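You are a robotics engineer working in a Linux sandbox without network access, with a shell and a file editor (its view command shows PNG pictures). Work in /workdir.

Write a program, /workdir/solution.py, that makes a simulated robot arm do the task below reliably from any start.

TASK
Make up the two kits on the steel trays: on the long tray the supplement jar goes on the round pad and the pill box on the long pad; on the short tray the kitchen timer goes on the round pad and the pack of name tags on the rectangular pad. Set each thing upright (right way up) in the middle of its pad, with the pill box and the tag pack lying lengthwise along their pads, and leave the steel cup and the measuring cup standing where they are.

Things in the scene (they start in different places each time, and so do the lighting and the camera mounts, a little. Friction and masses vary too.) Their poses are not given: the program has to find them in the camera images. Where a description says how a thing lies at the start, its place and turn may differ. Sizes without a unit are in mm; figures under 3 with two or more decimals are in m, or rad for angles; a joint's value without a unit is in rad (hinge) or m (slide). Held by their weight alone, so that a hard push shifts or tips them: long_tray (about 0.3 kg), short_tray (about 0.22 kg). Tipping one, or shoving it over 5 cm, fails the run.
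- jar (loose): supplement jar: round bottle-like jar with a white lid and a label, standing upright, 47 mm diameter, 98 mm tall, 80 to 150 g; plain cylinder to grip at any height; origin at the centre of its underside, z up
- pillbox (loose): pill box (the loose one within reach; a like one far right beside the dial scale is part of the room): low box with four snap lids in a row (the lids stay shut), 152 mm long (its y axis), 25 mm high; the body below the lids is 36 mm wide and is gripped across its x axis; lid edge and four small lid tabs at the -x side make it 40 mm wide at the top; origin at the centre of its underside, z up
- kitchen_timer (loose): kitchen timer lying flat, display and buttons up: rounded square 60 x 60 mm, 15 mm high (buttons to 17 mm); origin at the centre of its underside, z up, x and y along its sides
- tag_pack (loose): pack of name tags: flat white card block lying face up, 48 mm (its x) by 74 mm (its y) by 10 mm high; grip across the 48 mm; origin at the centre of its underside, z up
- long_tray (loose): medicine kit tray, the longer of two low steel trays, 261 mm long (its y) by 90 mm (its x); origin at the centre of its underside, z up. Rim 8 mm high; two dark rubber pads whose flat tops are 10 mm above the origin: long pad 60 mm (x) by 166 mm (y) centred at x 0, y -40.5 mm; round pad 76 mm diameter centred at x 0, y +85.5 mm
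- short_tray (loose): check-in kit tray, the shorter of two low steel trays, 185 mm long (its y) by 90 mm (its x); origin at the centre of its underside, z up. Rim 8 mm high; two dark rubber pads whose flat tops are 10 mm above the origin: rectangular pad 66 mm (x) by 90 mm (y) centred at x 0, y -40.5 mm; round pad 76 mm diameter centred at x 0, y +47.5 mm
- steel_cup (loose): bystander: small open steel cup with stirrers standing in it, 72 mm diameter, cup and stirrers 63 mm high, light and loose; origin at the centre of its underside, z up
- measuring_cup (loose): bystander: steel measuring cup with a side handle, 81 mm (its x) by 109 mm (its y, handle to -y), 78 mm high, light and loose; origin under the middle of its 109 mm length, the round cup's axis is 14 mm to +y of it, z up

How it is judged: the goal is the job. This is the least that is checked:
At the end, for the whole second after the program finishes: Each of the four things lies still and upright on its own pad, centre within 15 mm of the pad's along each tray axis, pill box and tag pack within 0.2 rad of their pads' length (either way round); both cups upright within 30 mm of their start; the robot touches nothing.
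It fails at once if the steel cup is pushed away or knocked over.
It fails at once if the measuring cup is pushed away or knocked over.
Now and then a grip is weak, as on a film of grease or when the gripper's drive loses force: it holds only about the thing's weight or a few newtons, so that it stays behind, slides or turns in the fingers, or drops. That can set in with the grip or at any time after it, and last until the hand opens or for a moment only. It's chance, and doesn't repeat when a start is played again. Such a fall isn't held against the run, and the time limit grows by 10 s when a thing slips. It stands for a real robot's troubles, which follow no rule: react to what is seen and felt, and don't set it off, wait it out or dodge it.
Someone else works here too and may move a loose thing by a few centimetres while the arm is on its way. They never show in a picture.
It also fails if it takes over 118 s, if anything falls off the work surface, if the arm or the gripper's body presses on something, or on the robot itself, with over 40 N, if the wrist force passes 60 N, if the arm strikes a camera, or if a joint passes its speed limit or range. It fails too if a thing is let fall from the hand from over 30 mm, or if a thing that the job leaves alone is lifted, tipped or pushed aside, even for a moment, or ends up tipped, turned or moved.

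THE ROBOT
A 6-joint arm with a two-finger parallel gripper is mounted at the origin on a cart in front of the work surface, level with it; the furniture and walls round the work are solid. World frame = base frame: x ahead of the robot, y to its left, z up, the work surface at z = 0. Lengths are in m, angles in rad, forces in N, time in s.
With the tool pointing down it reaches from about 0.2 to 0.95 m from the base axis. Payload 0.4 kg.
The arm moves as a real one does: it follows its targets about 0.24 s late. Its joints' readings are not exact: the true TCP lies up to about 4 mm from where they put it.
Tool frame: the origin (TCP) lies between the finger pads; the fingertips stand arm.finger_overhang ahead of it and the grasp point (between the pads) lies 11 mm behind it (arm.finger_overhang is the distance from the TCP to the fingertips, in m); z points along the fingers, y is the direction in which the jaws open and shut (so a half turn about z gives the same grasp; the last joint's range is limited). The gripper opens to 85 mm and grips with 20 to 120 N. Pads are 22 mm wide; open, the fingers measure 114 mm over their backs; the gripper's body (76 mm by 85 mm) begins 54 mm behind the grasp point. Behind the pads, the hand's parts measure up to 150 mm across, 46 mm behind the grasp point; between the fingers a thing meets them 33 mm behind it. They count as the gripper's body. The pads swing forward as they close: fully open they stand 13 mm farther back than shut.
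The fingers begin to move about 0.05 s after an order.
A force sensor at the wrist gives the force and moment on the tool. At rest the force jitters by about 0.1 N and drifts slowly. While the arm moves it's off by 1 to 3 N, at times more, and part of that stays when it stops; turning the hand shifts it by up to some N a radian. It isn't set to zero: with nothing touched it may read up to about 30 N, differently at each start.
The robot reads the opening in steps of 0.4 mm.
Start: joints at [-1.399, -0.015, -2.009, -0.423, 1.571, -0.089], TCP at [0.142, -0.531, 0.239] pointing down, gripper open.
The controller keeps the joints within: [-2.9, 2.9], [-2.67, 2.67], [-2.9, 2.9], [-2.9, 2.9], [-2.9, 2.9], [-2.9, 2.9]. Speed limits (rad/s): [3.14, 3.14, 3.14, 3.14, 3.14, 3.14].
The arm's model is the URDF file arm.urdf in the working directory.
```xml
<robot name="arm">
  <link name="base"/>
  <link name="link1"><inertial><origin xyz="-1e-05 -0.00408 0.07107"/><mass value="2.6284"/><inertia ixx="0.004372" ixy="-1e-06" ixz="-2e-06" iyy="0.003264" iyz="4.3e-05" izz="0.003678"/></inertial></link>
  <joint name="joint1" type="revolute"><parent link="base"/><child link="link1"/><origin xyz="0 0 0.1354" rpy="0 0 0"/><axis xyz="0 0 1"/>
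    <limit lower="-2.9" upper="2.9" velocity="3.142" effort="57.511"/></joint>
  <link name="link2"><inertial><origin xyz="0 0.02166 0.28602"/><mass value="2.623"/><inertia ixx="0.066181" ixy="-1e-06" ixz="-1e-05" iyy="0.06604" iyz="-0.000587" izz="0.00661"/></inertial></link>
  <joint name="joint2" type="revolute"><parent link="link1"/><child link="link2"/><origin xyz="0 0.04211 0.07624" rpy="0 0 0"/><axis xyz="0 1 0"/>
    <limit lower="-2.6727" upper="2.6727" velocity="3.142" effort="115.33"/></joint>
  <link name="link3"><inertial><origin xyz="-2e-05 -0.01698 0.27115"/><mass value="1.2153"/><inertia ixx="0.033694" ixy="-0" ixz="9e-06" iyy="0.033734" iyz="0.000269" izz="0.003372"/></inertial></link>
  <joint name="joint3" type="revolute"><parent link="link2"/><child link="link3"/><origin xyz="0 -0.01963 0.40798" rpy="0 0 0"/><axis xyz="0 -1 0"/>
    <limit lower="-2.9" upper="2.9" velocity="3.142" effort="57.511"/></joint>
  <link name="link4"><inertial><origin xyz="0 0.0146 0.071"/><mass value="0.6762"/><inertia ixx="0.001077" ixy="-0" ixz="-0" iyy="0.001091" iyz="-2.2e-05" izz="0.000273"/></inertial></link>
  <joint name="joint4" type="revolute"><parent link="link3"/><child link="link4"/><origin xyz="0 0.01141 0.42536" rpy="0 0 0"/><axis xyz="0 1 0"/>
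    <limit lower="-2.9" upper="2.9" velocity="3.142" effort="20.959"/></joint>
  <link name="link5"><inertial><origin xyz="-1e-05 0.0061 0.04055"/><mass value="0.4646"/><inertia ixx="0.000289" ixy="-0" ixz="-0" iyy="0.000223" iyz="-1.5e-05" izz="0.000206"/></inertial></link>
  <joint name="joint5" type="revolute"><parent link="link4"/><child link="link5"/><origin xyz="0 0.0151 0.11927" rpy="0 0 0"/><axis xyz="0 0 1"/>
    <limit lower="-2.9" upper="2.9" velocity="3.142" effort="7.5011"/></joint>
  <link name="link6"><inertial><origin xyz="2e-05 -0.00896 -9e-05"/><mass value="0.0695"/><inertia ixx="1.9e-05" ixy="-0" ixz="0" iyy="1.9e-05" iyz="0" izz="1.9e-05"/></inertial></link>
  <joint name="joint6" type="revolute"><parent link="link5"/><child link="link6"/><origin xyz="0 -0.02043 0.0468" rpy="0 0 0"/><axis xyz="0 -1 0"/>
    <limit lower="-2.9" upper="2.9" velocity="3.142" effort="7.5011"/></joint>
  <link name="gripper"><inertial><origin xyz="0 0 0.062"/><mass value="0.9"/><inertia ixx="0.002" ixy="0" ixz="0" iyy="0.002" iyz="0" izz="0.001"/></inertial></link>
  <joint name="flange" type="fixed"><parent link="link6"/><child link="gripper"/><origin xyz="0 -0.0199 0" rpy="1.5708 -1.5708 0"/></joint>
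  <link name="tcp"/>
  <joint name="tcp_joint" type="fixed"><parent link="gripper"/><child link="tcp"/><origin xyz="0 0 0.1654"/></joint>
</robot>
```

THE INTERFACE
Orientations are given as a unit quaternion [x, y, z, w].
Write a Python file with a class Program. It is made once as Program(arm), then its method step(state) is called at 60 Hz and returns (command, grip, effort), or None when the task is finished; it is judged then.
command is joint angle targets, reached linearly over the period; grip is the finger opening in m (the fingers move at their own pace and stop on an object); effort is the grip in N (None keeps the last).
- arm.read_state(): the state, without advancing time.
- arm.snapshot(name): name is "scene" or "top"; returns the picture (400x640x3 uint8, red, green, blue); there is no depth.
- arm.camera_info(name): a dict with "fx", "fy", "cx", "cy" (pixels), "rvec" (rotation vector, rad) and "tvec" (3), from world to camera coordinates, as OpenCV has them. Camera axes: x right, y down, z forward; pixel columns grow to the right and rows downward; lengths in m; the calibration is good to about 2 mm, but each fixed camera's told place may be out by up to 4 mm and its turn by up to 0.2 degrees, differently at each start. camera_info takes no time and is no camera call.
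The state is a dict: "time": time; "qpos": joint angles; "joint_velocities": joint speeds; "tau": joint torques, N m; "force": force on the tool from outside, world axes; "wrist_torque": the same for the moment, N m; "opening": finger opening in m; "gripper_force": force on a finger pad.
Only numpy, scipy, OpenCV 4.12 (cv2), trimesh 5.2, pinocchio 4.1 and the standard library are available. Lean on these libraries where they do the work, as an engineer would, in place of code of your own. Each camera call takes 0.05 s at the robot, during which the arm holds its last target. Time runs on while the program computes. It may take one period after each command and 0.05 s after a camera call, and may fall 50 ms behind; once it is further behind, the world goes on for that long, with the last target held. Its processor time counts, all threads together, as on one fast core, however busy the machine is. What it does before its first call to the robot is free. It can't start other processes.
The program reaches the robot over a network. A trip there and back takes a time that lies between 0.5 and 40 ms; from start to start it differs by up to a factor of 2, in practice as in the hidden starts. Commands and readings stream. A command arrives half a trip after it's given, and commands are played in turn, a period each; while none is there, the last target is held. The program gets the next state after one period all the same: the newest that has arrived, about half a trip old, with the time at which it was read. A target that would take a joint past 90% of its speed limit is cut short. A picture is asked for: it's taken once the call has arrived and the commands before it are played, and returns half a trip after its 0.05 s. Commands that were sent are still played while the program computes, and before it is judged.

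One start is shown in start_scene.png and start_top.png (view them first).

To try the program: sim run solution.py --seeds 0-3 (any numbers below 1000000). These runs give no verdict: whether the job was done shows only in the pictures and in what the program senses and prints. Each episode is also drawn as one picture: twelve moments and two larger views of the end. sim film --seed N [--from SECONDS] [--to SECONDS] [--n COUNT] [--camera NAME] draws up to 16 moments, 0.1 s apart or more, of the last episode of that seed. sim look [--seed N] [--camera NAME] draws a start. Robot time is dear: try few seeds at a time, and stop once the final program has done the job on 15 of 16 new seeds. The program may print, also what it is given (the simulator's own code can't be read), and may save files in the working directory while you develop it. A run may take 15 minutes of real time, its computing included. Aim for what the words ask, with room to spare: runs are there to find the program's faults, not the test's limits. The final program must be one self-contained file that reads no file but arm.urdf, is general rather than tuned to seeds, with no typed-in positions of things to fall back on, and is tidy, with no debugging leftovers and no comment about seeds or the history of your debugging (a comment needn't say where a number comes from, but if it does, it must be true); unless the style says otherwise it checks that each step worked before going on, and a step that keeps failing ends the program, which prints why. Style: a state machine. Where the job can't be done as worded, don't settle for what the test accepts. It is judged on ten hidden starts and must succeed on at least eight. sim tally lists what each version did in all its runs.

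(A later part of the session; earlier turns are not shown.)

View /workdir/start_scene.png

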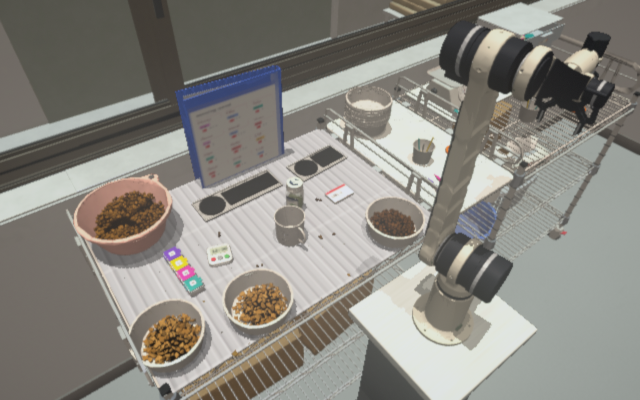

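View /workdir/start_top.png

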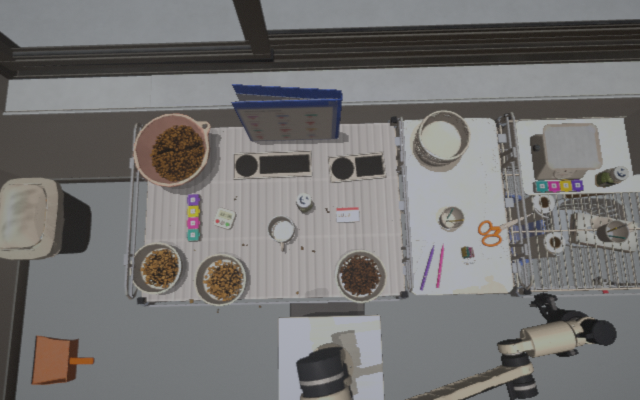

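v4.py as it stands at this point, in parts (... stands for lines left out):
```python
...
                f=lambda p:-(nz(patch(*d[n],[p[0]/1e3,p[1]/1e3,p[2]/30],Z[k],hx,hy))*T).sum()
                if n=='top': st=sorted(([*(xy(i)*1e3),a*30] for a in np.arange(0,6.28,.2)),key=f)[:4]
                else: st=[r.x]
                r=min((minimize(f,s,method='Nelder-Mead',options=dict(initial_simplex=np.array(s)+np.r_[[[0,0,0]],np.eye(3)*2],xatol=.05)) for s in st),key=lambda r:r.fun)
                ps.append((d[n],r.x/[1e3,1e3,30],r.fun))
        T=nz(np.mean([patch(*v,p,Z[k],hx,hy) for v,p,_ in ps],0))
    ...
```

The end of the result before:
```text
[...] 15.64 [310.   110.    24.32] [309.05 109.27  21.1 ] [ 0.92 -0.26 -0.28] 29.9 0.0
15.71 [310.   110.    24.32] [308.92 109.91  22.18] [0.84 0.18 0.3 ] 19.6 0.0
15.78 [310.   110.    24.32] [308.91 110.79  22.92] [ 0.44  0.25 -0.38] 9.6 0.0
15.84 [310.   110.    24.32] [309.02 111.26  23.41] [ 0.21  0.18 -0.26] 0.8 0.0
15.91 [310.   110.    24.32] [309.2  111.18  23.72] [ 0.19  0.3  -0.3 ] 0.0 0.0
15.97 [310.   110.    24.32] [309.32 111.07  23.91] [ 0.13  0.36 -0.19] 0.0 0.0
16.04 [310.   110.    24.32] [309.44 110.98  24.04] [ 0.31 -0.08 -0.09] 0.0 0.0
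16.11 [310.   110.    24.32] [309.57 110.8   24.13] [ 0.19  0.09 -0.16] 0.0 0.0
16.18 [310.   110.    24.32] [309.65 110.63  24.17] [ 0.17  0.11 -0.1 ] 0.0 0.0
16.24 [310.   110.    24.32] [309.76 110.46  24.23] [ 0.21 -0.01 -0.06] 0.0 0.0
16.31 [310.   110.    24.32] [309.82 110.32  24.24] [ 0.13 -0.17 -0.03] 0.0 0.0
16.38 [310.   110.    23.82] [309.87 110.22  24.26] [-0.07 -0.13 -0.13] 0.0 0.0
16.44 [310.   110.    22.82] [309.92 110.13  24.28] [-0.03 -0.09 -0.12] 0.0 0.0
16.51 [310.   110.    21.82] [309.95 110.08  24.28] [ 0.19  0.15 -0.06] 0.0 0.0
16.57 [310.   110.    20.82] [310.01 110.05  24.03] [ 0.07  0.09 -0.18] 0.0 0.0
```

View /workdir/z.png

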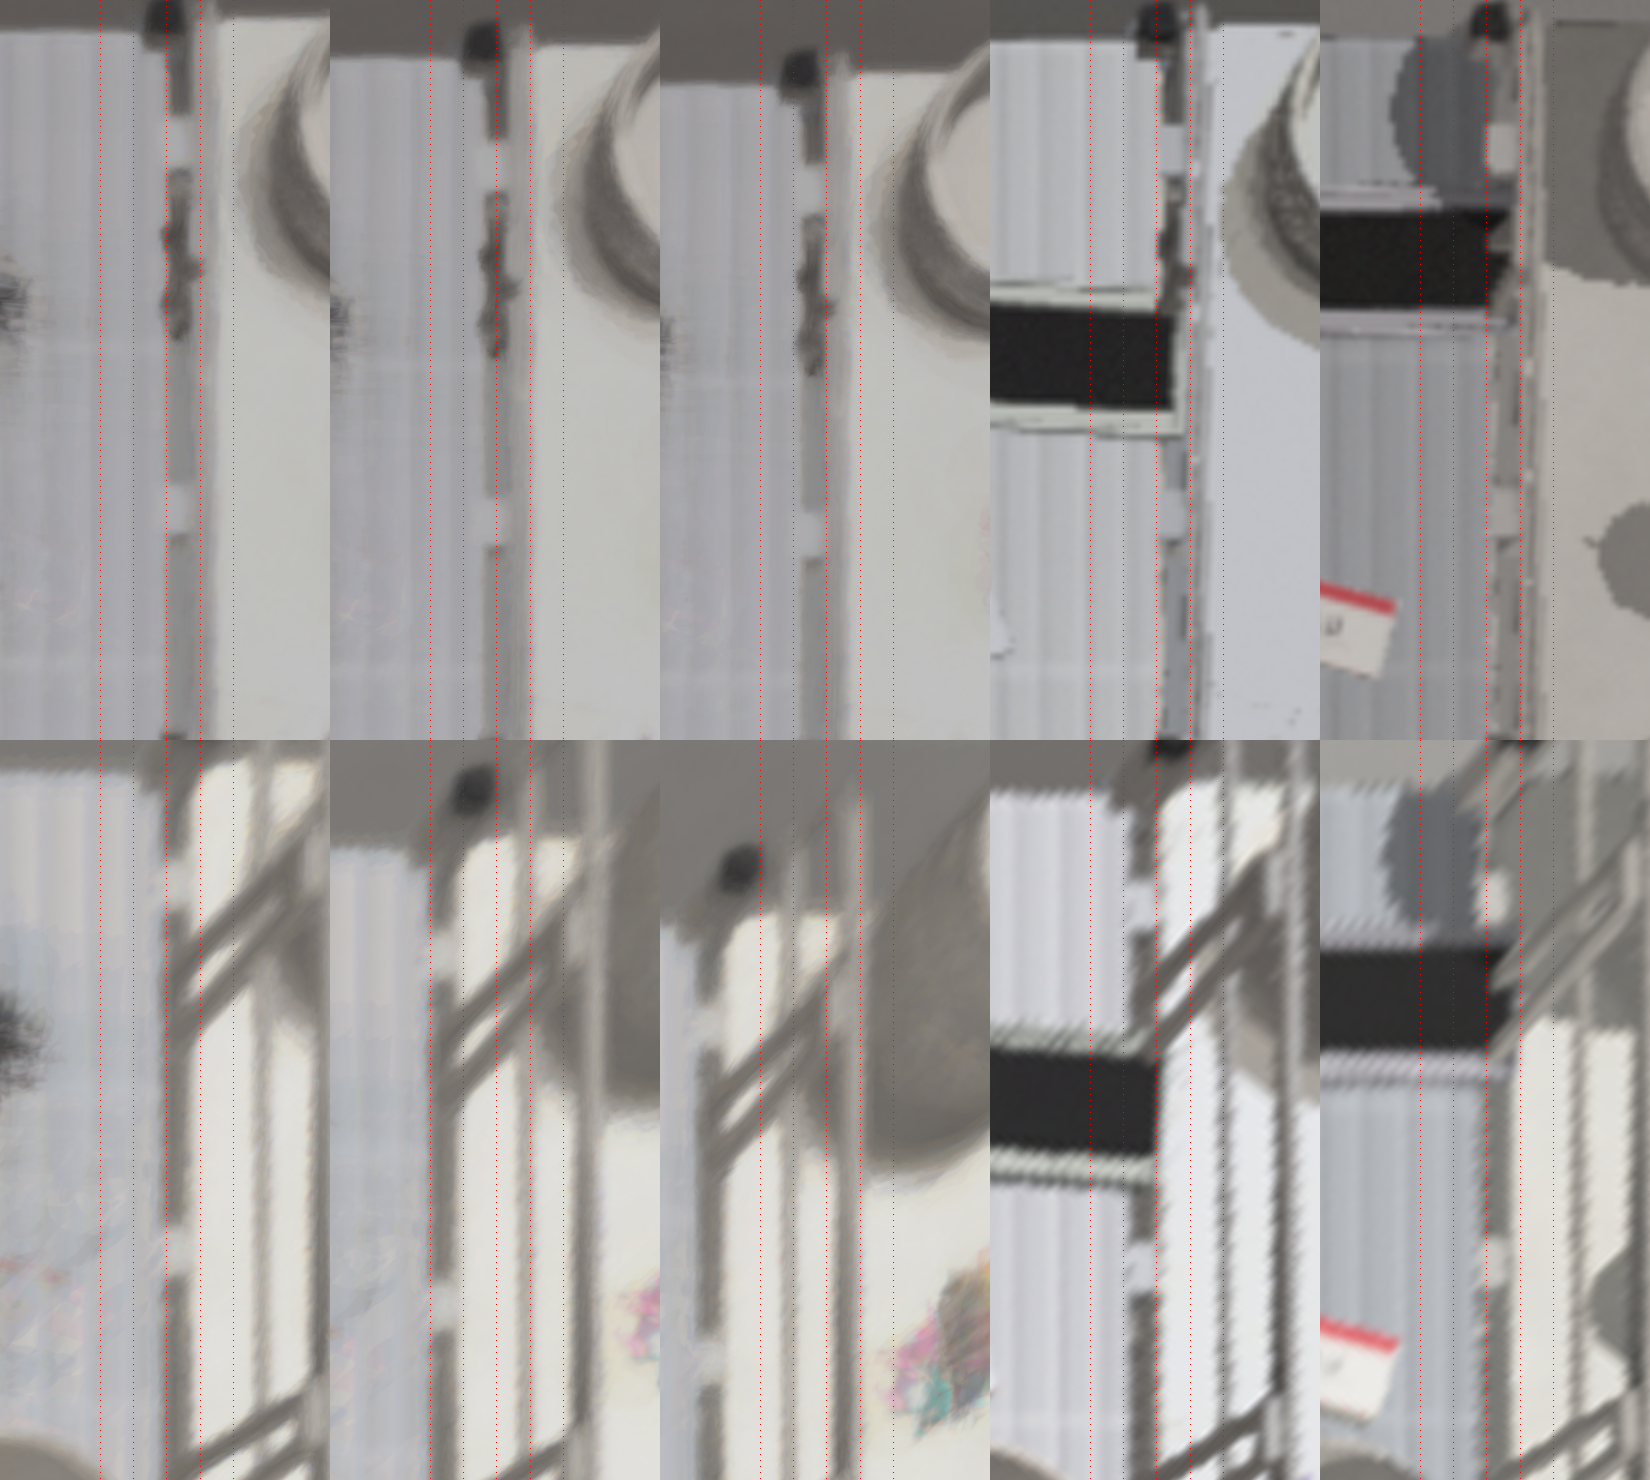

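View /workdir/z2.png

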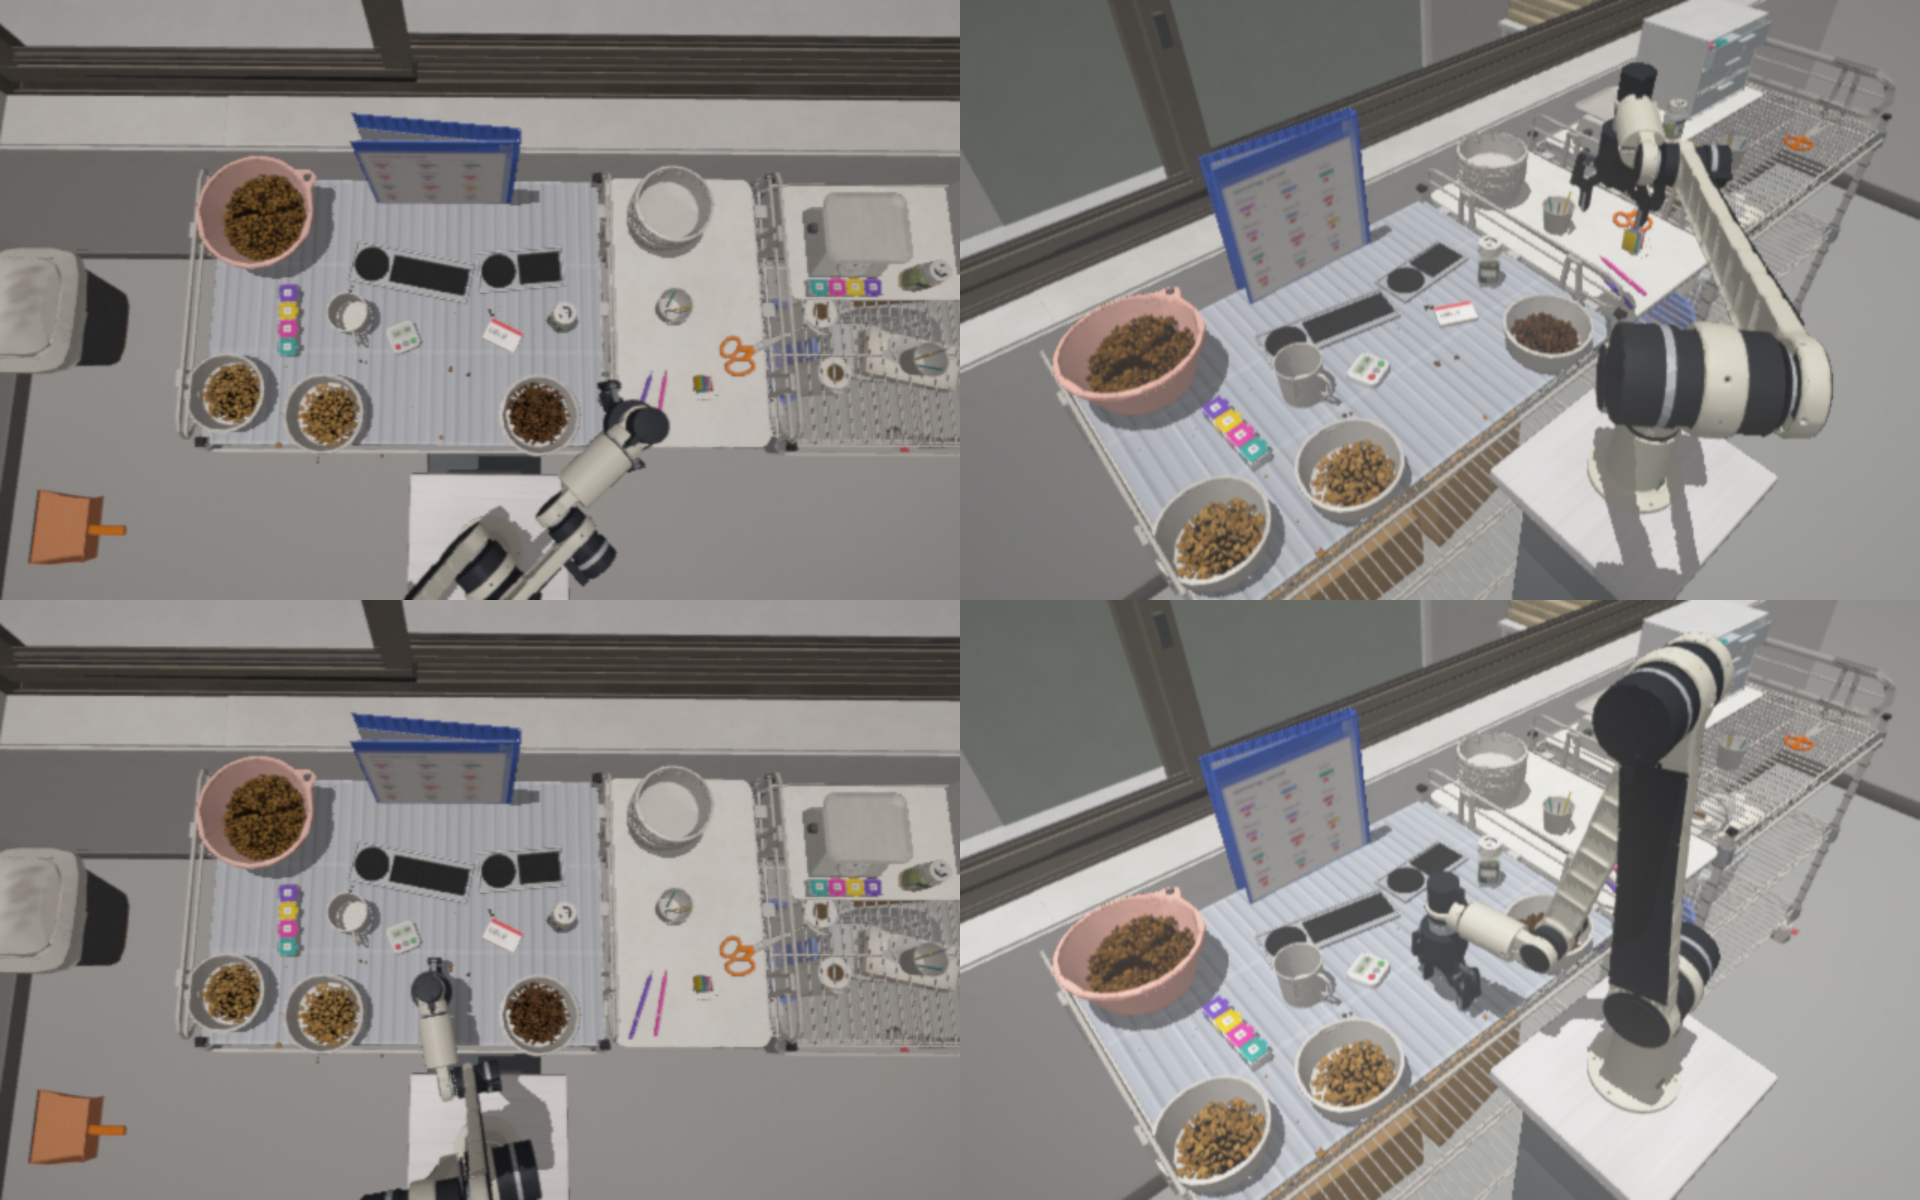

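```bash
cd /workdir; cat > p1.py <<'E'
"""Make up the two kits: put the jar, pill box, timer and tag pack on their tray pads.

Scene    finds the things in the two cameras by their markings and keeps track of them.
Planner  chooses grasps and low carrying routes that keep clear of everything else.
Robot    turns tool paths into joint targets and holds the latest readings.
Program  is the state machine.

A tool pose is (x, y, z, yaw, lean): the TCP, the direction in which the jaws open, and
the hand's lean about that direction. Lengths are in m unless marked as mm.
"""
from dataclasses import dataclass, field
from itertools import product

import cv2
import numpy as np
import pinocchio as pin
from scipy.ndimage import gaussian_filter1d
from scipy.optimize import least_squares, minimize

cv2.setNumThreads(1)

PERIOD = 1 / 60
TIME_LIMIT = 118.0
PAD_TOP = 0.010
MAX_OPENING = 0.085
WORK_AREA = np.array([[0.21, -0.57], [0.76, 0.58]])  # corners of the two shelves in reach

# Fixed furnishings to keep clear of, as upright capsules (x0, y0, x1, y1, radius, height).
FURNITURE = np.array([
    [0.734, -0.050, 0.734, 0.245, 0.007, 0.33],   # menu board
    [0.210, -0.251, 0.770, -0.251, 0.006, 0.082],  # rail between the shelves
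    [0.210, -0.590, 0.770, -0.590, 0.020, 0.09],   # right rail
    [0.210, 0.600, 0.770, 0.600, 0.012, 0.09],     # left rail
    [0.665, 0.480, 0.665, 0.480, 0.120, 0.115],    # pink bowl
    [0.680, -0.370, 0.680, -0.370, 0.080, 0.105],  # stack of bowls
    [0.310, 0.530, 0.310, 0.530, 0.075, 0.06],     # three food bowls
    [0.270, 0.325, 0.270, 0.325, 0.075, 0.06],
    [0.270, -0.100, 0.270, -0.100, 0.075, 0.06],
    [0.335, -0.435, 0.335, -0.455, 0.018, 0.04],   # clips
])


def turn(angle):
    c, s = np.cos(angle), np.sin(angle)
    return np.array([[c, -s], [s, c]])


def heading(angle):
    return np.stack([np.cos(angle), np.sin(angle)], -1)


def wrap(angle, period=2 * np.pi):
    return (angle + period / 2) % period - period / 2


def capsule_gaps(points, capsules):
    """Distance from each of the points (..., 2) to the outline of each capsule: (..., n)."""
    capsules = capsules.astype(np.float32)
    points = np.asarray(points, np.float32)
    ax, ay = capsules[:, 2] - capsules[:, 0], capsules[:, 3] - capsules[:, 1]
    dx, dy = points[..., :1] - capsules[:, 0], points[..., 1:] - capsules[:, 1]
    along = np.clip((dx * ax + dy * ay) / (ax * ax + ay * ay + 1e-9), 0, 1)
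    return np.sqrt((dx - along * ax) ** 2 + (dy - along * ay) ** 2) - capsules[:, 4]


# ---------------------------------------------------------------------------- the things

def colour_features(rgb):
    """Brightness and two colour differences, on a log scale so that shade only shifts them."""
    mix = np.array([[0.23, 0.23, 0.23], [0.71, -0.71, 0], [0.41, 0.41, -0.82]], np.float32)
    return cv2.transform(cv2.log(rgb.astype(np.float32) + 30), mix)


class Face:
    """A painted picture of a thing's top face, centred on its origin, at 1 mm a pixel.

    Marks are (shape, x, y, size in x, size in y, colour) in mm; the first is the outline.
    Brightness counts only inside the outline, as the ground may be light or dark. Colour
    counts `margin` mm beyond it, as the ground is always grey.
    """

    def __init__(self, margin, *marks):
        self.half = int(np.hypot(*marks[0][3:5]) / 2 + max(margin, 0) + 2)
        x, y = np.mgrid[-self.half:self.half + 1, -self.half:self.half + 1]

        def cover(mark, grow=0):
            shape, cx, cy, sx, sy = mark[:5]
            u, v = np.abs(x - cx) - sx / 2, np.abs(y - cy) - sy / 2
            outside = np.maximum(u, v) if shape == "box" else np.hypot(x - cx, y - cy) - sx / 2
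            return np.clip(0.5 + grow - outside, 0, 1)[..., None]

        rgb = np.full(x.shape + (3,), 170.0)
        for mark in marks:
            rgb += cover(mark) * (np.array(mark[5]) - rgb)
        self.image = colour_features(cv2.GaussianBlur(rgb, (0, 0), 1.8))
        rims = [cover(marks[0], grow) for grow in (-3, margin, margin)]
        self.mask = (np.concatenate(rims, -1) > 0.5).astype(np.float32)
        stride = 2 if self.half < 60 else 3
        used = self.mask.any(-1) & (x % stride == 0) & (y % stride == 0)
        self.points = np.c_[x[used], y[used]] / 1000
        self.values, self.weights = self.image[used], self.mask[used]

    def template(self, yaw, cell):
        """The picture and its mask, turned by yaw, on a grid of the given cell size."""
        scale = 0.001 / cell
        half = int(self.half * scale)
        warp = cv2.getRotationMatrix2D((self.half, self.half), np.degrees(yaw), scale)
        warp[:, 2] += half - self.half
        size = (2 * half + 1, 2 * half + 1)
        return (cv2.warpAffine(self.image, warp, size),
                cv2.warpAffine(self.mask, warp, size, flags=cv2.INTER_NEAREST))


@dataclass(eq=False)
class Thing:
    name: str
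    size: tuple                 # x, y, z
    face: Face = None
    is_round: bool = False
    xy: np.ndarray = None
    yaw: float = 0.0
    base: float = 0.0           # height of what it stands on

    def world(self, local):
        return self.xy + np.asarray(local) @ turn(self.yaw).T

    def covers(self, xy, margin=0.0):
        local = (xy - self.xy) @ turn(self.yaw)
        return np.all(np.abs(local) < np.array(self.size[:2]) / 2 + margin, -1)

    def outline(self):
        if self.is_round:
            return self.xy + heading(np.arange(12) * np.pi / 6) * self.size[0] / 2
        return self.world(np.array(list(product((-0.5, 0.5), repeat=2))) * self.size[:2])

    def capsules(self):
        width, length, height = self.size
        if self.is_round:
            return [[*self.xy, *self.xy, width / 2, self.base + height]]
        radius = width / 4
        ends = np.array([[1, -1], [1, 1]]) * [radius, length / 2 - 0.7 * radius]
        return [[*self.world(ends * [side, 1]).ravel(), radius, self.base + height]
                for side in (-1, 1)]


@dataclass(eq=False)
class Item(Thing):
    """A thing to be placed, with its pad and the ways to grip it."""
    tray: Thing = None
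    pad_y: float = 0.0          # the pad's centre along the tray
    lengthwise: bool = False
    grip_depth: float = 0.0     # how far below its top the fingertips reach
    jaw_angles: tuple = (0.0,)  # from its x axis
    shifts: tuple = (0.0,)      # of the grip, across the jaws
    attempts: int = 0

    def pad(self):
        return self.tray.world([0, self.pad_y])

    def misplacement(self):
        """Offset from the pad's centre along the worse tray axis, and angle to its length."""
        offset = np.abs((self.xy - self.pad()) @ turn(self.tray.yaw)).max()
        return offset, abs(wrap(self.yaw - self.tray.yaw, np.pi)) if self.lengthwise else 0.0


@dataclass(eq=False)
class Cup(Thing):
    rim: tuple = (0.0, 0.0)     # radius, height
    handle: float = 0.0         # its reach from the axis, along yaw

    def capsules(self):
        body = super().capsules()
        if self.handle:
            body.append([*self.xy, *self.world([self.handle - 0.012, 0]), 0.014, self.size[2]])
        return body


def make_trays():
    steel, rubber = (165, 165, 165), (35, 35, 35)
    return [
        Thing("long tray", (0.090, 0.261, PAD_TOP), Face(
            -3, ("box", 0, 0, 86, 261, steel), ("box", 0, -40.5, 60, 166, rubber),
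            ("disc", 0, 85.5, 76, 76, rubber))),
        Thing("short tray", (0.090, 0.185, PAD_TOP), Face(
            -3, ("box", 0, 0, 86, 185, steel), ("box", 0, -40.5, 66, 90, rubber),
            ("disc", 0, 47.5, 76, 76, rubber)))]


def make_items(long_tray, short_tray):
    white, ink, navy = (190, 190, 190), (120, 128, 110), (65, 68, 95)
    lids = zip((-57, -19, 19, 57), ((115, 72, 162), (188, 175, 40), (188, 66, 148), (62, 152, 144)))
    lid_marks = [mark for y, colour in lids for mark in (
        ("box", 0, y, 34, 37, colour), ("box", -19, y, 6, 12, colour), ("box", 0, y, 15, 15, white))]
    pill_box = Face(4, ("box", 0, 0, 38, 152, (160, 160, 160)), *lid_marks)
    tag_pack = Face(4, ("box", 0, 0, 48, 74, white), ("box", 19, 0, 10, 74, (190, 80, 90)),
                    ("box", -1, 11, 11, 38, (168, 166, 164)))
    timer = Face(0, ("box", 0, 0, 56, 56, white), ("disc", -15, -17, 12, 12, (85, 168, 88)),
                 ("disc", -15, 17, 12, 12, (190, 62, 75)), ("disc", -15, 0, 13, 13, (150, 146, 146)),
                 ("box", 12, 0, 20, 43, (170, 178, 152)), ("box", 12, -14, 9, 10, ink),
                 ("box", 12, 11, 10, 13, ink))
    jar = Face(-3, ("disc", 0, 0, 45, 45, white), ("box", -3, -9, 13, 5, navy),
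               ("box", 10, 0, 5.5, 12, navy), ("disc", -6.5, 9.5, 6, 6, navy),
               ("disc", 6.5, -7, 4, 4, navy))
    quarter = np.pi / 2
    return [
        Item("tag pack", (0.048, 0.074, 0.010), tag_pack, tray=short_tray, pad_y=-0.0405,
             lengthwise=True, grip_depth=0.008, shifts=(0, -0.01, 0.01, -0.02, 0.02)),
        Item("timer", (0.060, 0.060, 0.015), timer, tray=short_tray, pad_y=0.0475,
             grip_depth=0.012, jaw_angles=(0, quarter), shifts=(0, -0.008, 0.008)),
        Item("pill box", (0.038, 0.152, 0.025), pill_box, tray=long_tray, pad_y=-0.0405,
             lengthwise=True, grip_depth=0.018, shifts=(0, -0.019, 0.019, -0.038, 0.038)),
        Item("jar", (0.047, 0.047, 0.098), jar, is_round=True, tray=long_tray, pad_y=0.0855,
             grip_depth=0.024, jaw_angles=tuple(np.arange(12) * quarter / 6))]


def make_cups():
    return [Cup("measuring cup", (0.082, 0.082, 0.078), is_round=True, rim=(0.039, 0.078), handle=0.069),
            Cup("steel cup", (0.074, 0.074, 0.100), is_round=True, rim=(0.034, 0.060))]


# ---------------------------------------------------------------------------- perception

class Camera:
    def __init__(self, info):
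        self.info = info
        self.matrix = np.array([[info["fx"], 0, info["cx"]], [0, info["fy"], info["cy"]], [0, 0, 1]])
        self.correct(np.zeros(6))

    def correct(self, change):
        """Turn and shift the camera, in its own frame, from where it is said to be."""
        rotation = cv2.Rodrigues(np.array(self.info["rvec"], float))[0]
        pose = cv2.Rodrigues(change[:3])[0] @ np.c_[rotation, self.info["tvec"]]
        pose[:, 3] += change[3:]
        self.projection = self.matrix @ pose

    def plane(self, z):
        """Homography from (x, y) at height z to pixels."""
        p = self.projection
        return np.c_[p[:, :2], p[:, 2] * z + p[:, 3]]

    def pixels(self, xy, z):
        return cv2.perspectiveTransform(np.reshape(xy, (1, -1, 2)), self.plane(z))[0]

    def on_plane(self, pixels, z):
        return cv2.perspectiveTransform(np.reshape(pixels, (1, -1, 2)), np.linalg.inv(self.plane(z)))[0]


class View:
    """One picture, with the part of it that the arm hides."""

    def __init__(self, camera, rgb, arm_links):
        self.camera = camera
        self.features = colour_features(rgb)
        self.arm_mask = np.zeros(rgb.shape[:2], np.uint8)
        for ends, radius in arm_links:
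            seen = np.c_[ends, np.ones(2)] @ camera.projection.T
            radii = radius * camera.matrix[0, 0] / seen[:, 2]
            rings = seen[:, None, :2] / seen[:, None, 2:] + radii[:, None, None] * heading(np.arange(12) * np.pi / 6)
            self._fill(self.arm_mask, rings)

    @staticmethod
    def _fill(mask, pixels):
        cv2.fillConvexPoly(mask, cv2.convexHull(pixels.reshape(-1, 2).round().astype(np.int32)), 1)

    def hidden(self, z, things):
        """Mask of the pixels in which the arm or one of the things hides the plane at z."""
        mask = self.arm_mask.copy()
        for thing in things:
            top = thing.base + thing.size[2]
            if top > z + 0.002:
                outline = thing.outline()
                outline += 0.003 * np.sign(outline - thing.xy)
                self._fill(mask, np.array([self.camera.pixels(outline, h) for h in (z, top)]))
        return mask

    def sample(self, image, xy, z):
        pixels = self.camera.pixels(xy, z).astype(np.float32)
        return cv2.remap(image, pixels[None], None, cv2.INTER_LINEAR, borderMode=cv2.BORDER_REPLICATE)[0]

    def rectified(self, image, z, area, cell):
        """The plane at z over an area, with x down the rows and y along the columns."""
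        rows, columns = ((area[1] - area[0]) / cell).astype(int) + 1
        grid = np.array([[0, cell, area[0][0]], [cell, 0, area[0][1]], [0, 0, 1]])
        return cv2.warpPerspective(image, self.camera.plane(z) @ grid, (columns, rows),
                                   flags=cv2.INTER_LINEAR | cv2.WARP_INVERSE_MAP,
                                   borderMode=cv2.BORDER_REPLICATE)

    def fit(self, face, pose, z, hidden):
        """Refine a pose (x, y, yaw) over the visible part of a face: (correlation, pose).

        The correlation is None if too little of the face is in sight.
        """
        def spots(p):
            return p[:2] + face.points @ turn(p[2]).T

        weights = face.weights * (self.sample(hidden, spots(pose), z) == 0)[:, None]

        def centred(values, w):
            return (values - (values * w).sum(0) / np.maximum(w.sum(0), 1)) * w

        model = centred(face.values, weights)
        energy = np.sum(model ** 2)
        if energy < 0.35 * np.sum(centred(face.values, face.weights) ** 2):
            return None, pose
        unit = np.array([0.001, 0.001, 1.5 / face.half])

        def mismatch(step):
            seen = centred(self.sample(self.features, spots(pose + step * unit), z), weights)
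            return -np.sum(seen * model) / np.sqrt((np.sum(seen ** 2) + 0.02 * energy) * energy)

        best = minimize(mismatch, np.zeros(3), method="Nelder-Mead", options={
            "initial_simplex": 2 * np.r_[np.zeros((1, 3)), np.eye(3)] - 0.5,
            "xatol": 0.2, "fatol": 1e-3, "maxfev": 90})
        return -best.fun, pose + best.x * unit

    def search(self, face, z, area, yaws):
        """The few best rough poses of a face within an area."""
        cell = 0.003 if face.half < 60 else 0.005
        border = int(face.half * 0.001 / cell) * cell
        image = self.rectified(self.features, z, area + [[-border], [border]], cell)
        image -= image.mean((0, 1))
        squares, scores = image * image, []
        for yaw in yaws:
            model, mask = face.template(yaw, cell)
            count = mask.sum((0, 1))
            model = (model - (model * mask).sum((0, 1)) / count) * mask
            energy = np.sum(model ** 2)
            if not scores or face.half > 45:  # a compact face's mask hardly changes as it turns
                spread = cv2.matchTemplate(squares, mask, cv2.TM_CCORR)
                for k in range(3):
                    spread -= cv2.matchTemplate(image[..., k], mask[..., k], cv2.TM_CCORR) ** 2 / count[k]
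            scores.append(cv2.matchTemplate(image, model, cv2.TM_CCORR)
                          / np.sqrt((np.maximum(spread, 0) + 0.05 * energy) * energy))
        best, which, poses = np.max(scores, 0), np.argmax(scores, 0), []
        for _ in range(3):
            row, column = np.unravel_index(best.argmax(), best.shape)
            poses.append(np.r_[area[0] + cell * np.array([row, column]), yaws[which[row, column]]])
            cv2.circle(best, (int(column), int(row)), 4, -1, -1)
        return poses

    def rim_scores(self, radius, z, area, cell):
        """For each point of an area: how well edges follow a circle round it."""
        half = int(radius / cell) + 3
        bright = self.rectified(self.features[..., 0], z, area + [[-half * cell], [half * cell]], cell)
        slope = cv2.Sobel(bright, cv2.CV_32F, 0, 1) + 1j * cv2.Sobel(bright, cv2.CV_32F, 1, 0)
        edges = slope ** 2 / (np.abs(slope) ** 2 + 0.01)
        x, y = np.mgrid[-half:half + 1, -half:half + 1] * cell
        ring = np.exp(-0.5 * ((np.hypot(x, y) - radius) / 0.002) ** 2)
        ring = ring / ring.sum() * np.exp(2j * np.arctan2(y, x))
        return cv2.matchTemplate(np.dstack([edges.real, edges.imag]).astype(np.float32),
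                                 np.dstack([ring.real, ring.imag]).astype(np.float32), cv2.TM_CCORR)


class Scene:
    """Where the trays, the items and the cups are."""
    SURE, LIKELY = 0.80, 0.65   # correlations
    RIM_SURE = 0.25
    NEARBY = 0.07               # how far round its last place a thing is looked for first

    def __init__(self, arm):
        self.cameras = {name: Camera(arm.camera_info(name)) for name in ("top", "scene")}
        self.trays = make_trays()
        self.items = make_items(*self.trays)
        self.cups = make_cups()
        self.views = []

    def known(self, *except_for):
        return [thing for thing in self.trays + self.items + self.cups
                if thing.xy is not None and thing not in except_for]

    def obstacles(self, *except_for):
        return np.vstack([FURNITURE] + [thing.capsules() for thing in self.known(*except_for)])

    def support(self, xy):
        return PAD_TOP if any(tray.xy is not None and tray.covers(xy) for tray in self.trays) else 0.0

    def _fit(self, thing, view, pose):
        """Fit a thing near a pose, on whatever is there: (correlation or None, pose, base)."""
        base = self.support(pose[:2]) if isinstance(thing, Item) else 0.0
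        z = base + thing.size[2]
        return *view.fit(thing.face, pose, z, view.hidden(z, self.known(thing))), base

    def _search(self, thing, view, area, yaws):
        z = thing.base + thing.size[2]
        fits = [self._fit(thing, view, pose) for pose in view.search(thing.face, z, area, yaws)]
        return max(fits, key=lambda fit: fit[0] or 0)

    def locate(self, thing, anywhere=False):
        """Update a tray or an item from the latest pictures; False if it isn't seen.

        It is looked for where it was, then nearby, then (if asked) on the whole work area.
        """
        step = min(0.3, 11 / thing.face.half)
        all_round = np.arange(0, 2 * np.pi, step)
        stages = []
        if thing.xy is not None:
            last = np.r_[thing.xy, thing.yaw]
            area = thing.xy + [[-self.NEARBY], [self.NEARBY]]
            yaws = all_round if isinstance(thing, Item) else thing.yaw + step * np.arange(-4, 5)
            stages += [lambda view: self._fit(thing, view, last),
                       lambda view: self._search(thing, view, area, yaws)]
        if anywhere:
            stages.append(lambda view: self._search(thing, view, WORK_AREA, all_round))
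        score, pose, base = 0, None, 0
        for stage, view in product(stages, self.views):
            fit = stage(view)
            if (fit[0] or 0) > score:
                score, pose, base = fit
            if score > self.SURE:
                break
        thing.score = score
        if score < (self.LIKELY if anywhere else self.SURE):
            return False
        thing.xy, thing.yaw, thing.base = pose[:2], wrap(pose[2]), base
        return True

    def register_cameras(self):
        """Correct both cameras, as little as their tolerances allow, so that they agree."""
        cameras, sights = [view.camera for view in self.views], []
        for thing in self.known(*self.cups):
            fits = [self._fit(thing, view, np.r_[thing.xy, thing.yaw]) for view in self.views]
            if all((fit[0] or 0) > self.SURE for fit in fits):
                z = thing.base + thing.size[2]
                sights.append((z, [camera.pixels(fit[1][:2], z) for camera, fit in zip(cameras, fits)]))
        tolerance = np.repeat([np.radians(0.2), 0.004], 3) / 2

        def residuals(change):
            for camera, part in zip(cameras, change.reshape(2, 6)):
                camera.correct(part * tolerance)
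            gaps = [cameras[0].on_plane(a, z) - cameras[1].on_plane(b, z) for z, (a, b) in sights]
            return np.r_[change, np.ravel(gaps) / 0.001]

        residuals(least_squares(residuals, np.zeros(12), max_nfev=6).x)

    def locate_cups(self):
        """Find both cups by their rims, seen in both cameras; False if one isn't seen."""
        cell = 0.003
        maps = [np.mean([view.rim_scores(*cup.rim, WORK_AREA, cell) for view in self.views], 0)
                for cup in self.cups]
        rows, columns = np.minimum(*[m.shape for m in maps])
        places = WORK_AREA[0] + cell * np.moveaxis(np.mgrid[:rows, :columns], 0, -1)
        free = capsule_gaps(places, self.obstacles(*self.cups)).min(-1) > 0.02
        maps = [m[:rows, :columns] * free for m in maps]
        options = []
        for order in ((0, 1), (1, 0)):
            found, allowed = {}, free
            for k in order:
                peak = np.unravel_index((maps[k] * allowed).argmax(), free.shape)
                found[k] = maps[k][peak], places[peak]
                allowed = np.linalg.norm(places - places[peak], axis=-1) > 0.06
            options.append([found[0], found[1]])
        best = max(options, key=lambda option: option[0][0] + option[1][0])
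        for cup, (score, xy) in zip(self.cups, best):
            cup.score = score
            if score > self.RIM_SURE:
                cup.xy = xy
                cup.yaw = self._handle_direction(cup) if cup.handle else 0.0
        return all(score > self.RIM_SURE for score, _ in best)

    def _handle_direction(self, cup):
        """The direction in which both cameras show a thin spoke beside the rim."""
        angles = np.arange(120) * np.pi / 60
        spokes = cup.xy + heading(angles)[:, None] * np.linspace(0.046, 0.060, 6)[:, None]
        strength = np.ones(len(angles))
        for view in self.views:
            bright = view.sample(view.features[..., 0], spokes, 0.068).reshape(len(angles), -1)
            ridge = np.abs(gaussian_filter1d(bright.mean(1), 1, order=2, mode="wrap"))
            strength *= gaussian_filter1d(np.minimum(ridge, 0.03), 2, mode="wrap")
        return angles[strength.argmax()]
E
cat > t1.py <<'E'
import pickle,glob,time,sys
from p1 import *
from view import ortho
class A:
    def __init__(s,d): s.d=d
    def camera_info(s,n): return s.d[n][1]
o=[]
for f in sorted(glob.glob('cap/*.pkl')):
    d=pickle.load(open(f,'rb')); S=Scene(A(d)); t=time.process_time()
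    S.views=[View(S.cameras[n],d[n][0],[]) for n in('top','scene')]
    ts=[]
    for th in S.trays+S.items: S.locate(th,True); ts.append(time.process_time()-t)
    S.register_cameras(); ts.append(time.process_time()-t)
    for th in S.trays+S.items: S.locate(th,True)
    ts.append(time.process_time()-t)
    S.locate_cups(); ts.append(time.process_time()-t)
    s=f[4:6]
    for th in S.trays+S.items:
        r=S._fit(th,S.views[1],np.r_[th.xy,th.yaw]); s+=' | %.2f %.2f %.1f'%(th.score,r[0] or 0,np.linalg.norm(r[1][:2]-th.xy)*1e3)
    print(s,'| cups %.2f %.2f h%.2f'%(S.cups[0].score,S.cups[1].score,S.cups[0].yaw))
    im=d['top'][0]; im=cv2.resize(im,None,fx=2,fy=2); c=S.cameras['top']
    for th in S.known():
        z=th.rim[1] if th in S.cups else th.size[2]
        cv2.polylines(im,[cv2.convexHull((c.pixels(th.outline(),z)*2+.5).round().astype('i'))],True,(255,0,0) if th is not S.cups[1] else (0,0,255))
        p=(c.pixels(np.array([th.xy,th.world([.069 if th is S.cups[0] else .02,0])]),z)*2+.5).astype(int); cv2.line(im,tuple(p[0]),tuple(p[1]),(0,255,0))
    o.append(im[270:540,330:990])
print(np.round(ts,2))
cv2.imwrite('z.png',np.vstack([np.hstack(o[i:i+3]) for i in range(0,24,3)])[...,::-1])
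E
python t1.py
```

View /workdir/z.png

```text
00 | 0.98 0.96 1.5 | 0.97 0.95 1.1 | 0.97 0.97 1.5 | 0.96 0.95 1.6 | 0.97 0.93 0.7 | 0.91 0.88 0.9 | cups 0.76 0.75 h3.30
01 | 0.98 0.94 1.0 | 0.97 0.93 1.5 | 0.97 0.95 1.1 | 0.95 0.95 1.7 | 0.97 0.97 0.4 | 0.91 0.85 2.0 | cups 0.67 0.72 h3.61
02 | 0.95 0.94 1.4 | 0.98 0.96 1.6 | 0.97 0.95 0.7 | 0.95 0.94 1.2 | 0.97 0.96 0.2 | 0.91 0.88 0.9 | cups 0.71 0.63 h2.98
03 | 0.98 0.96 1.4 | 0.97 0.95 1.5 | 0.97 0.97 0.8 | 0.95 0.95 1.2 | 0.97 0.94 0.6 | 0.89 0.86 0.8 | cups 0.77 0.77 h3.61
04 | 0.97 0.95 2.0 | 0.97 0.94 1.2 | 0.96 0.97 0.4 | 0.96 0.95 1.4 | 0.97 0.94 1.0 | 0.92 0.91 0.6 | cups 0.78 0.78 h3.35
05 | 0.97 0.97 1.5 | 0.97 0.96 1.4 | 0.96 0.95 1.1 | 0.95 0.95 1.2 | 0.97 0.93 0.5 | 0.90 0.91 0.4 | cups 0.79 0.82 h3.35
06 | 0.97 0.96 1.3 | 0.97 0.94 1.4 | 0.96 0.97 1.0 | 0.94 0.96 1.5 | 0.96 0.94 0.7 | 0.88 0.86 1.6 | cups 0.78 0.74 h3.35
07 | 0.98 0.95 1.6 | 0.97 0.94 1.0 | 0.97 0.97 1.3 | 0.96 0.94 1.1 | 0.97 0.91 1.1 | 0.91 0.87 1.0 | cups 0.69 0.75 h3.09
08 | 0.95 0.94 1.3 | 0.93 0.91 1.5 | 0.96 0.96 1.2 | 0.95 0.97 0.9 | 0.97 0.93 0.4 | 0.92 0.85 1.2 | cups 0.80 0.74 h3.51
09 | 0.98 0.96 1.2 | 0.97 0.94 1.1 | 0.94 0.96 1.0 | 0.94 0.94 1.3 | 0.97 0.97 0.4 | 0.89 0.85 0.6 | cups 0.79 0.75 h2.67
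10 | 0.97 0.93 1.4 | 0.97 0.91 1.7 | 0.97 0.96 0.9 | 0.95 0.94 1.8 | 0.96 0.97 0.4 | 0.92 0.90 0.8 | cups 0.67 0.69 h2.88
11 | 0.95 0.93 1.5 | 0.97 0.95 1.5 | 0.97 0.97 0.3 | 0.95 0.94 1.3 | 0.96 0.91 0.6 | 0.90 0.87 1.0 | cups 0.57 0.62 h3.09
12 | 0.98 0.93 2.5 | 0.98 0.93 1.0 | 0.97 0.95 0.8 | 0.95 0.94 1.7 | 0.97 0.97 0.4 | 0.89 0.83 0.5 | cups 0.71 0.72 h3.19
13 | 0.97 0.89 1.3 | 0.97 0.96 1.1 | 0.96 0.98 0.4 | 0.95 0.95 1.4 | 0.97 0.92 0.1 | 0.90 0.82 1.1 | cups 0.82 0.75 h2.72
14 | 0.97 0.97 1.0 | 0.97 0.95 1.6 | 0.95 0.96 0.7 | 0.95 0.97 1.5 | 0.96 0.96 0.5 | 0.89 0.89 0.9 | cups 0.75 0.75 h3.19
15 | 0.97 0.97 1.8 | 0.97 0.96 1.3 | 0.97 0.97 0.5 | 0.95 0.94 1.3 | 0.97 0.96 0.4 | 0.91 0.86 1.1 | cups 0.78 0.72 h3.25
16 | 0.97 0.95 1.6 | 0.97 0.95 1.1 | 0.97 0.97 1.4 | 0.95 0.93 1.2 | 0.97 0.97 0.1 | 0.93 0.87 0.9 | cups 0.76 0.76 h3.40
17 | 0.97 0.96 1.7 | 0.97 0.95 1.9 | 0.96 0.97 1.1 | 0.94 0.95 1.5 | 0.97 0.97 0.4 | 0.91 0.88 1.0 | cups 0.75 0.72 h3.30
18 | 0.97 0.96 1.4 | 0.96 0.96 1.7 | 0.97 0.97 0.4 | 0.95 0.95 1.4 | 0.97 0.93 0.7 | 0.90 0.89 0.7 | cups 0.67 0.76 h3.04
19 | 0.97 0.96 1.7 | 0.97 0.96 1.2 | 0.96 0.97 1.6 | 0.96 0.97 1.3 | 0.97 0.94 0.8 | 0.89 0.91 0.7 | cups 0.78 0.74 h2.98
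20 | 0.95 0.92 2.0 | 0.97 0.94 1.0 | 0.97 0.95 0.6 | 0.94 0.94 0.7 | 0.97 0.96 0.8 | 0.92 0.86 1.3 | cups 0.69 0.62 h3.09
21 | 0.96 0.96 1.3 | 0.96 0.93 1.3 | 0.97 0.96 1.0 | 0.95 0.96 1.5 | 0.97 0.93 1.0 | 0.90 0.83 1.5 | cups 0.77 0.71 h3.04
22 | 0.98 0.94 1.9 | 0.97 0.94 1.6 | 0.96 0.96 1.3 | 0.95 0.94 1.6 | 0.97 0.97 0.1 | 0.92 0.90 0.7 | cups 0.76 0.75 h3.35
23 | 0.96 0.94 1.7 | 0.96 0.91 0.8 | 0.97 0.95 1.1 | 0.94 0.94 0.5 | 0.97 0.97 0.8 | 0.89 0.91 1.4 | cups 0.64 0.44 h3.56
[0.81 1.65 2.21 2.43 3.07 3.27 3.33 3.35 3.41]
```

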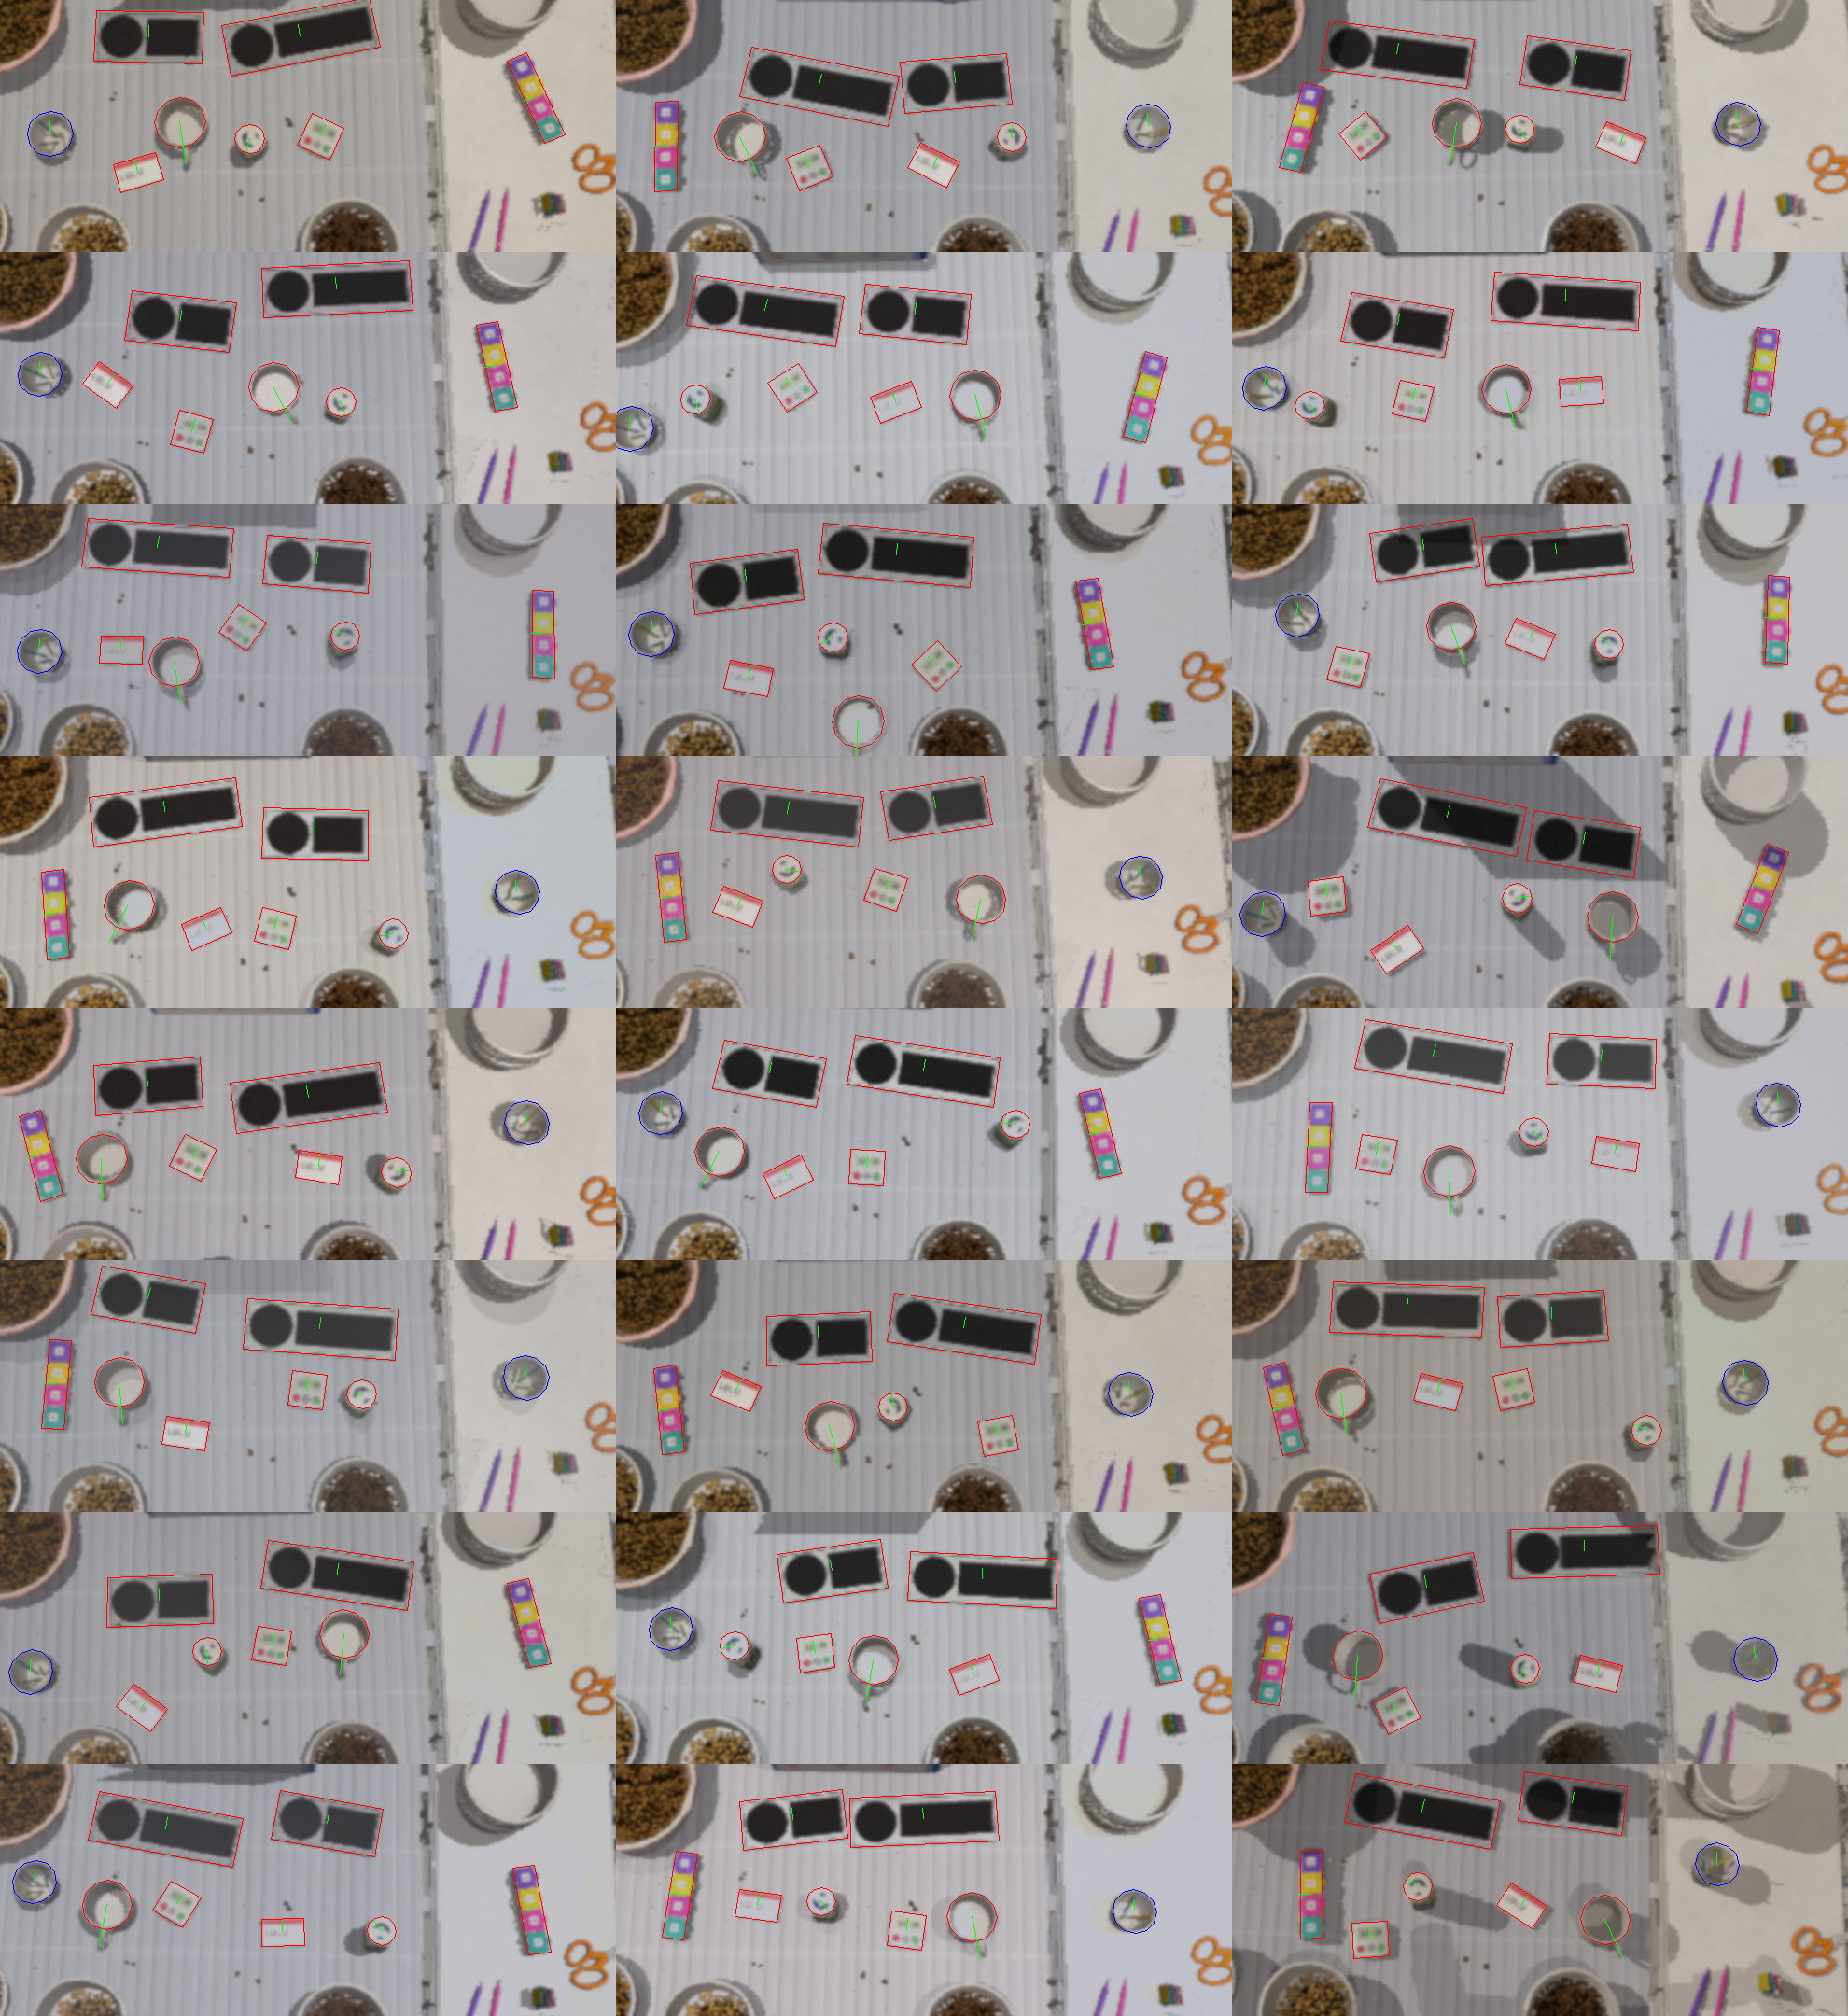

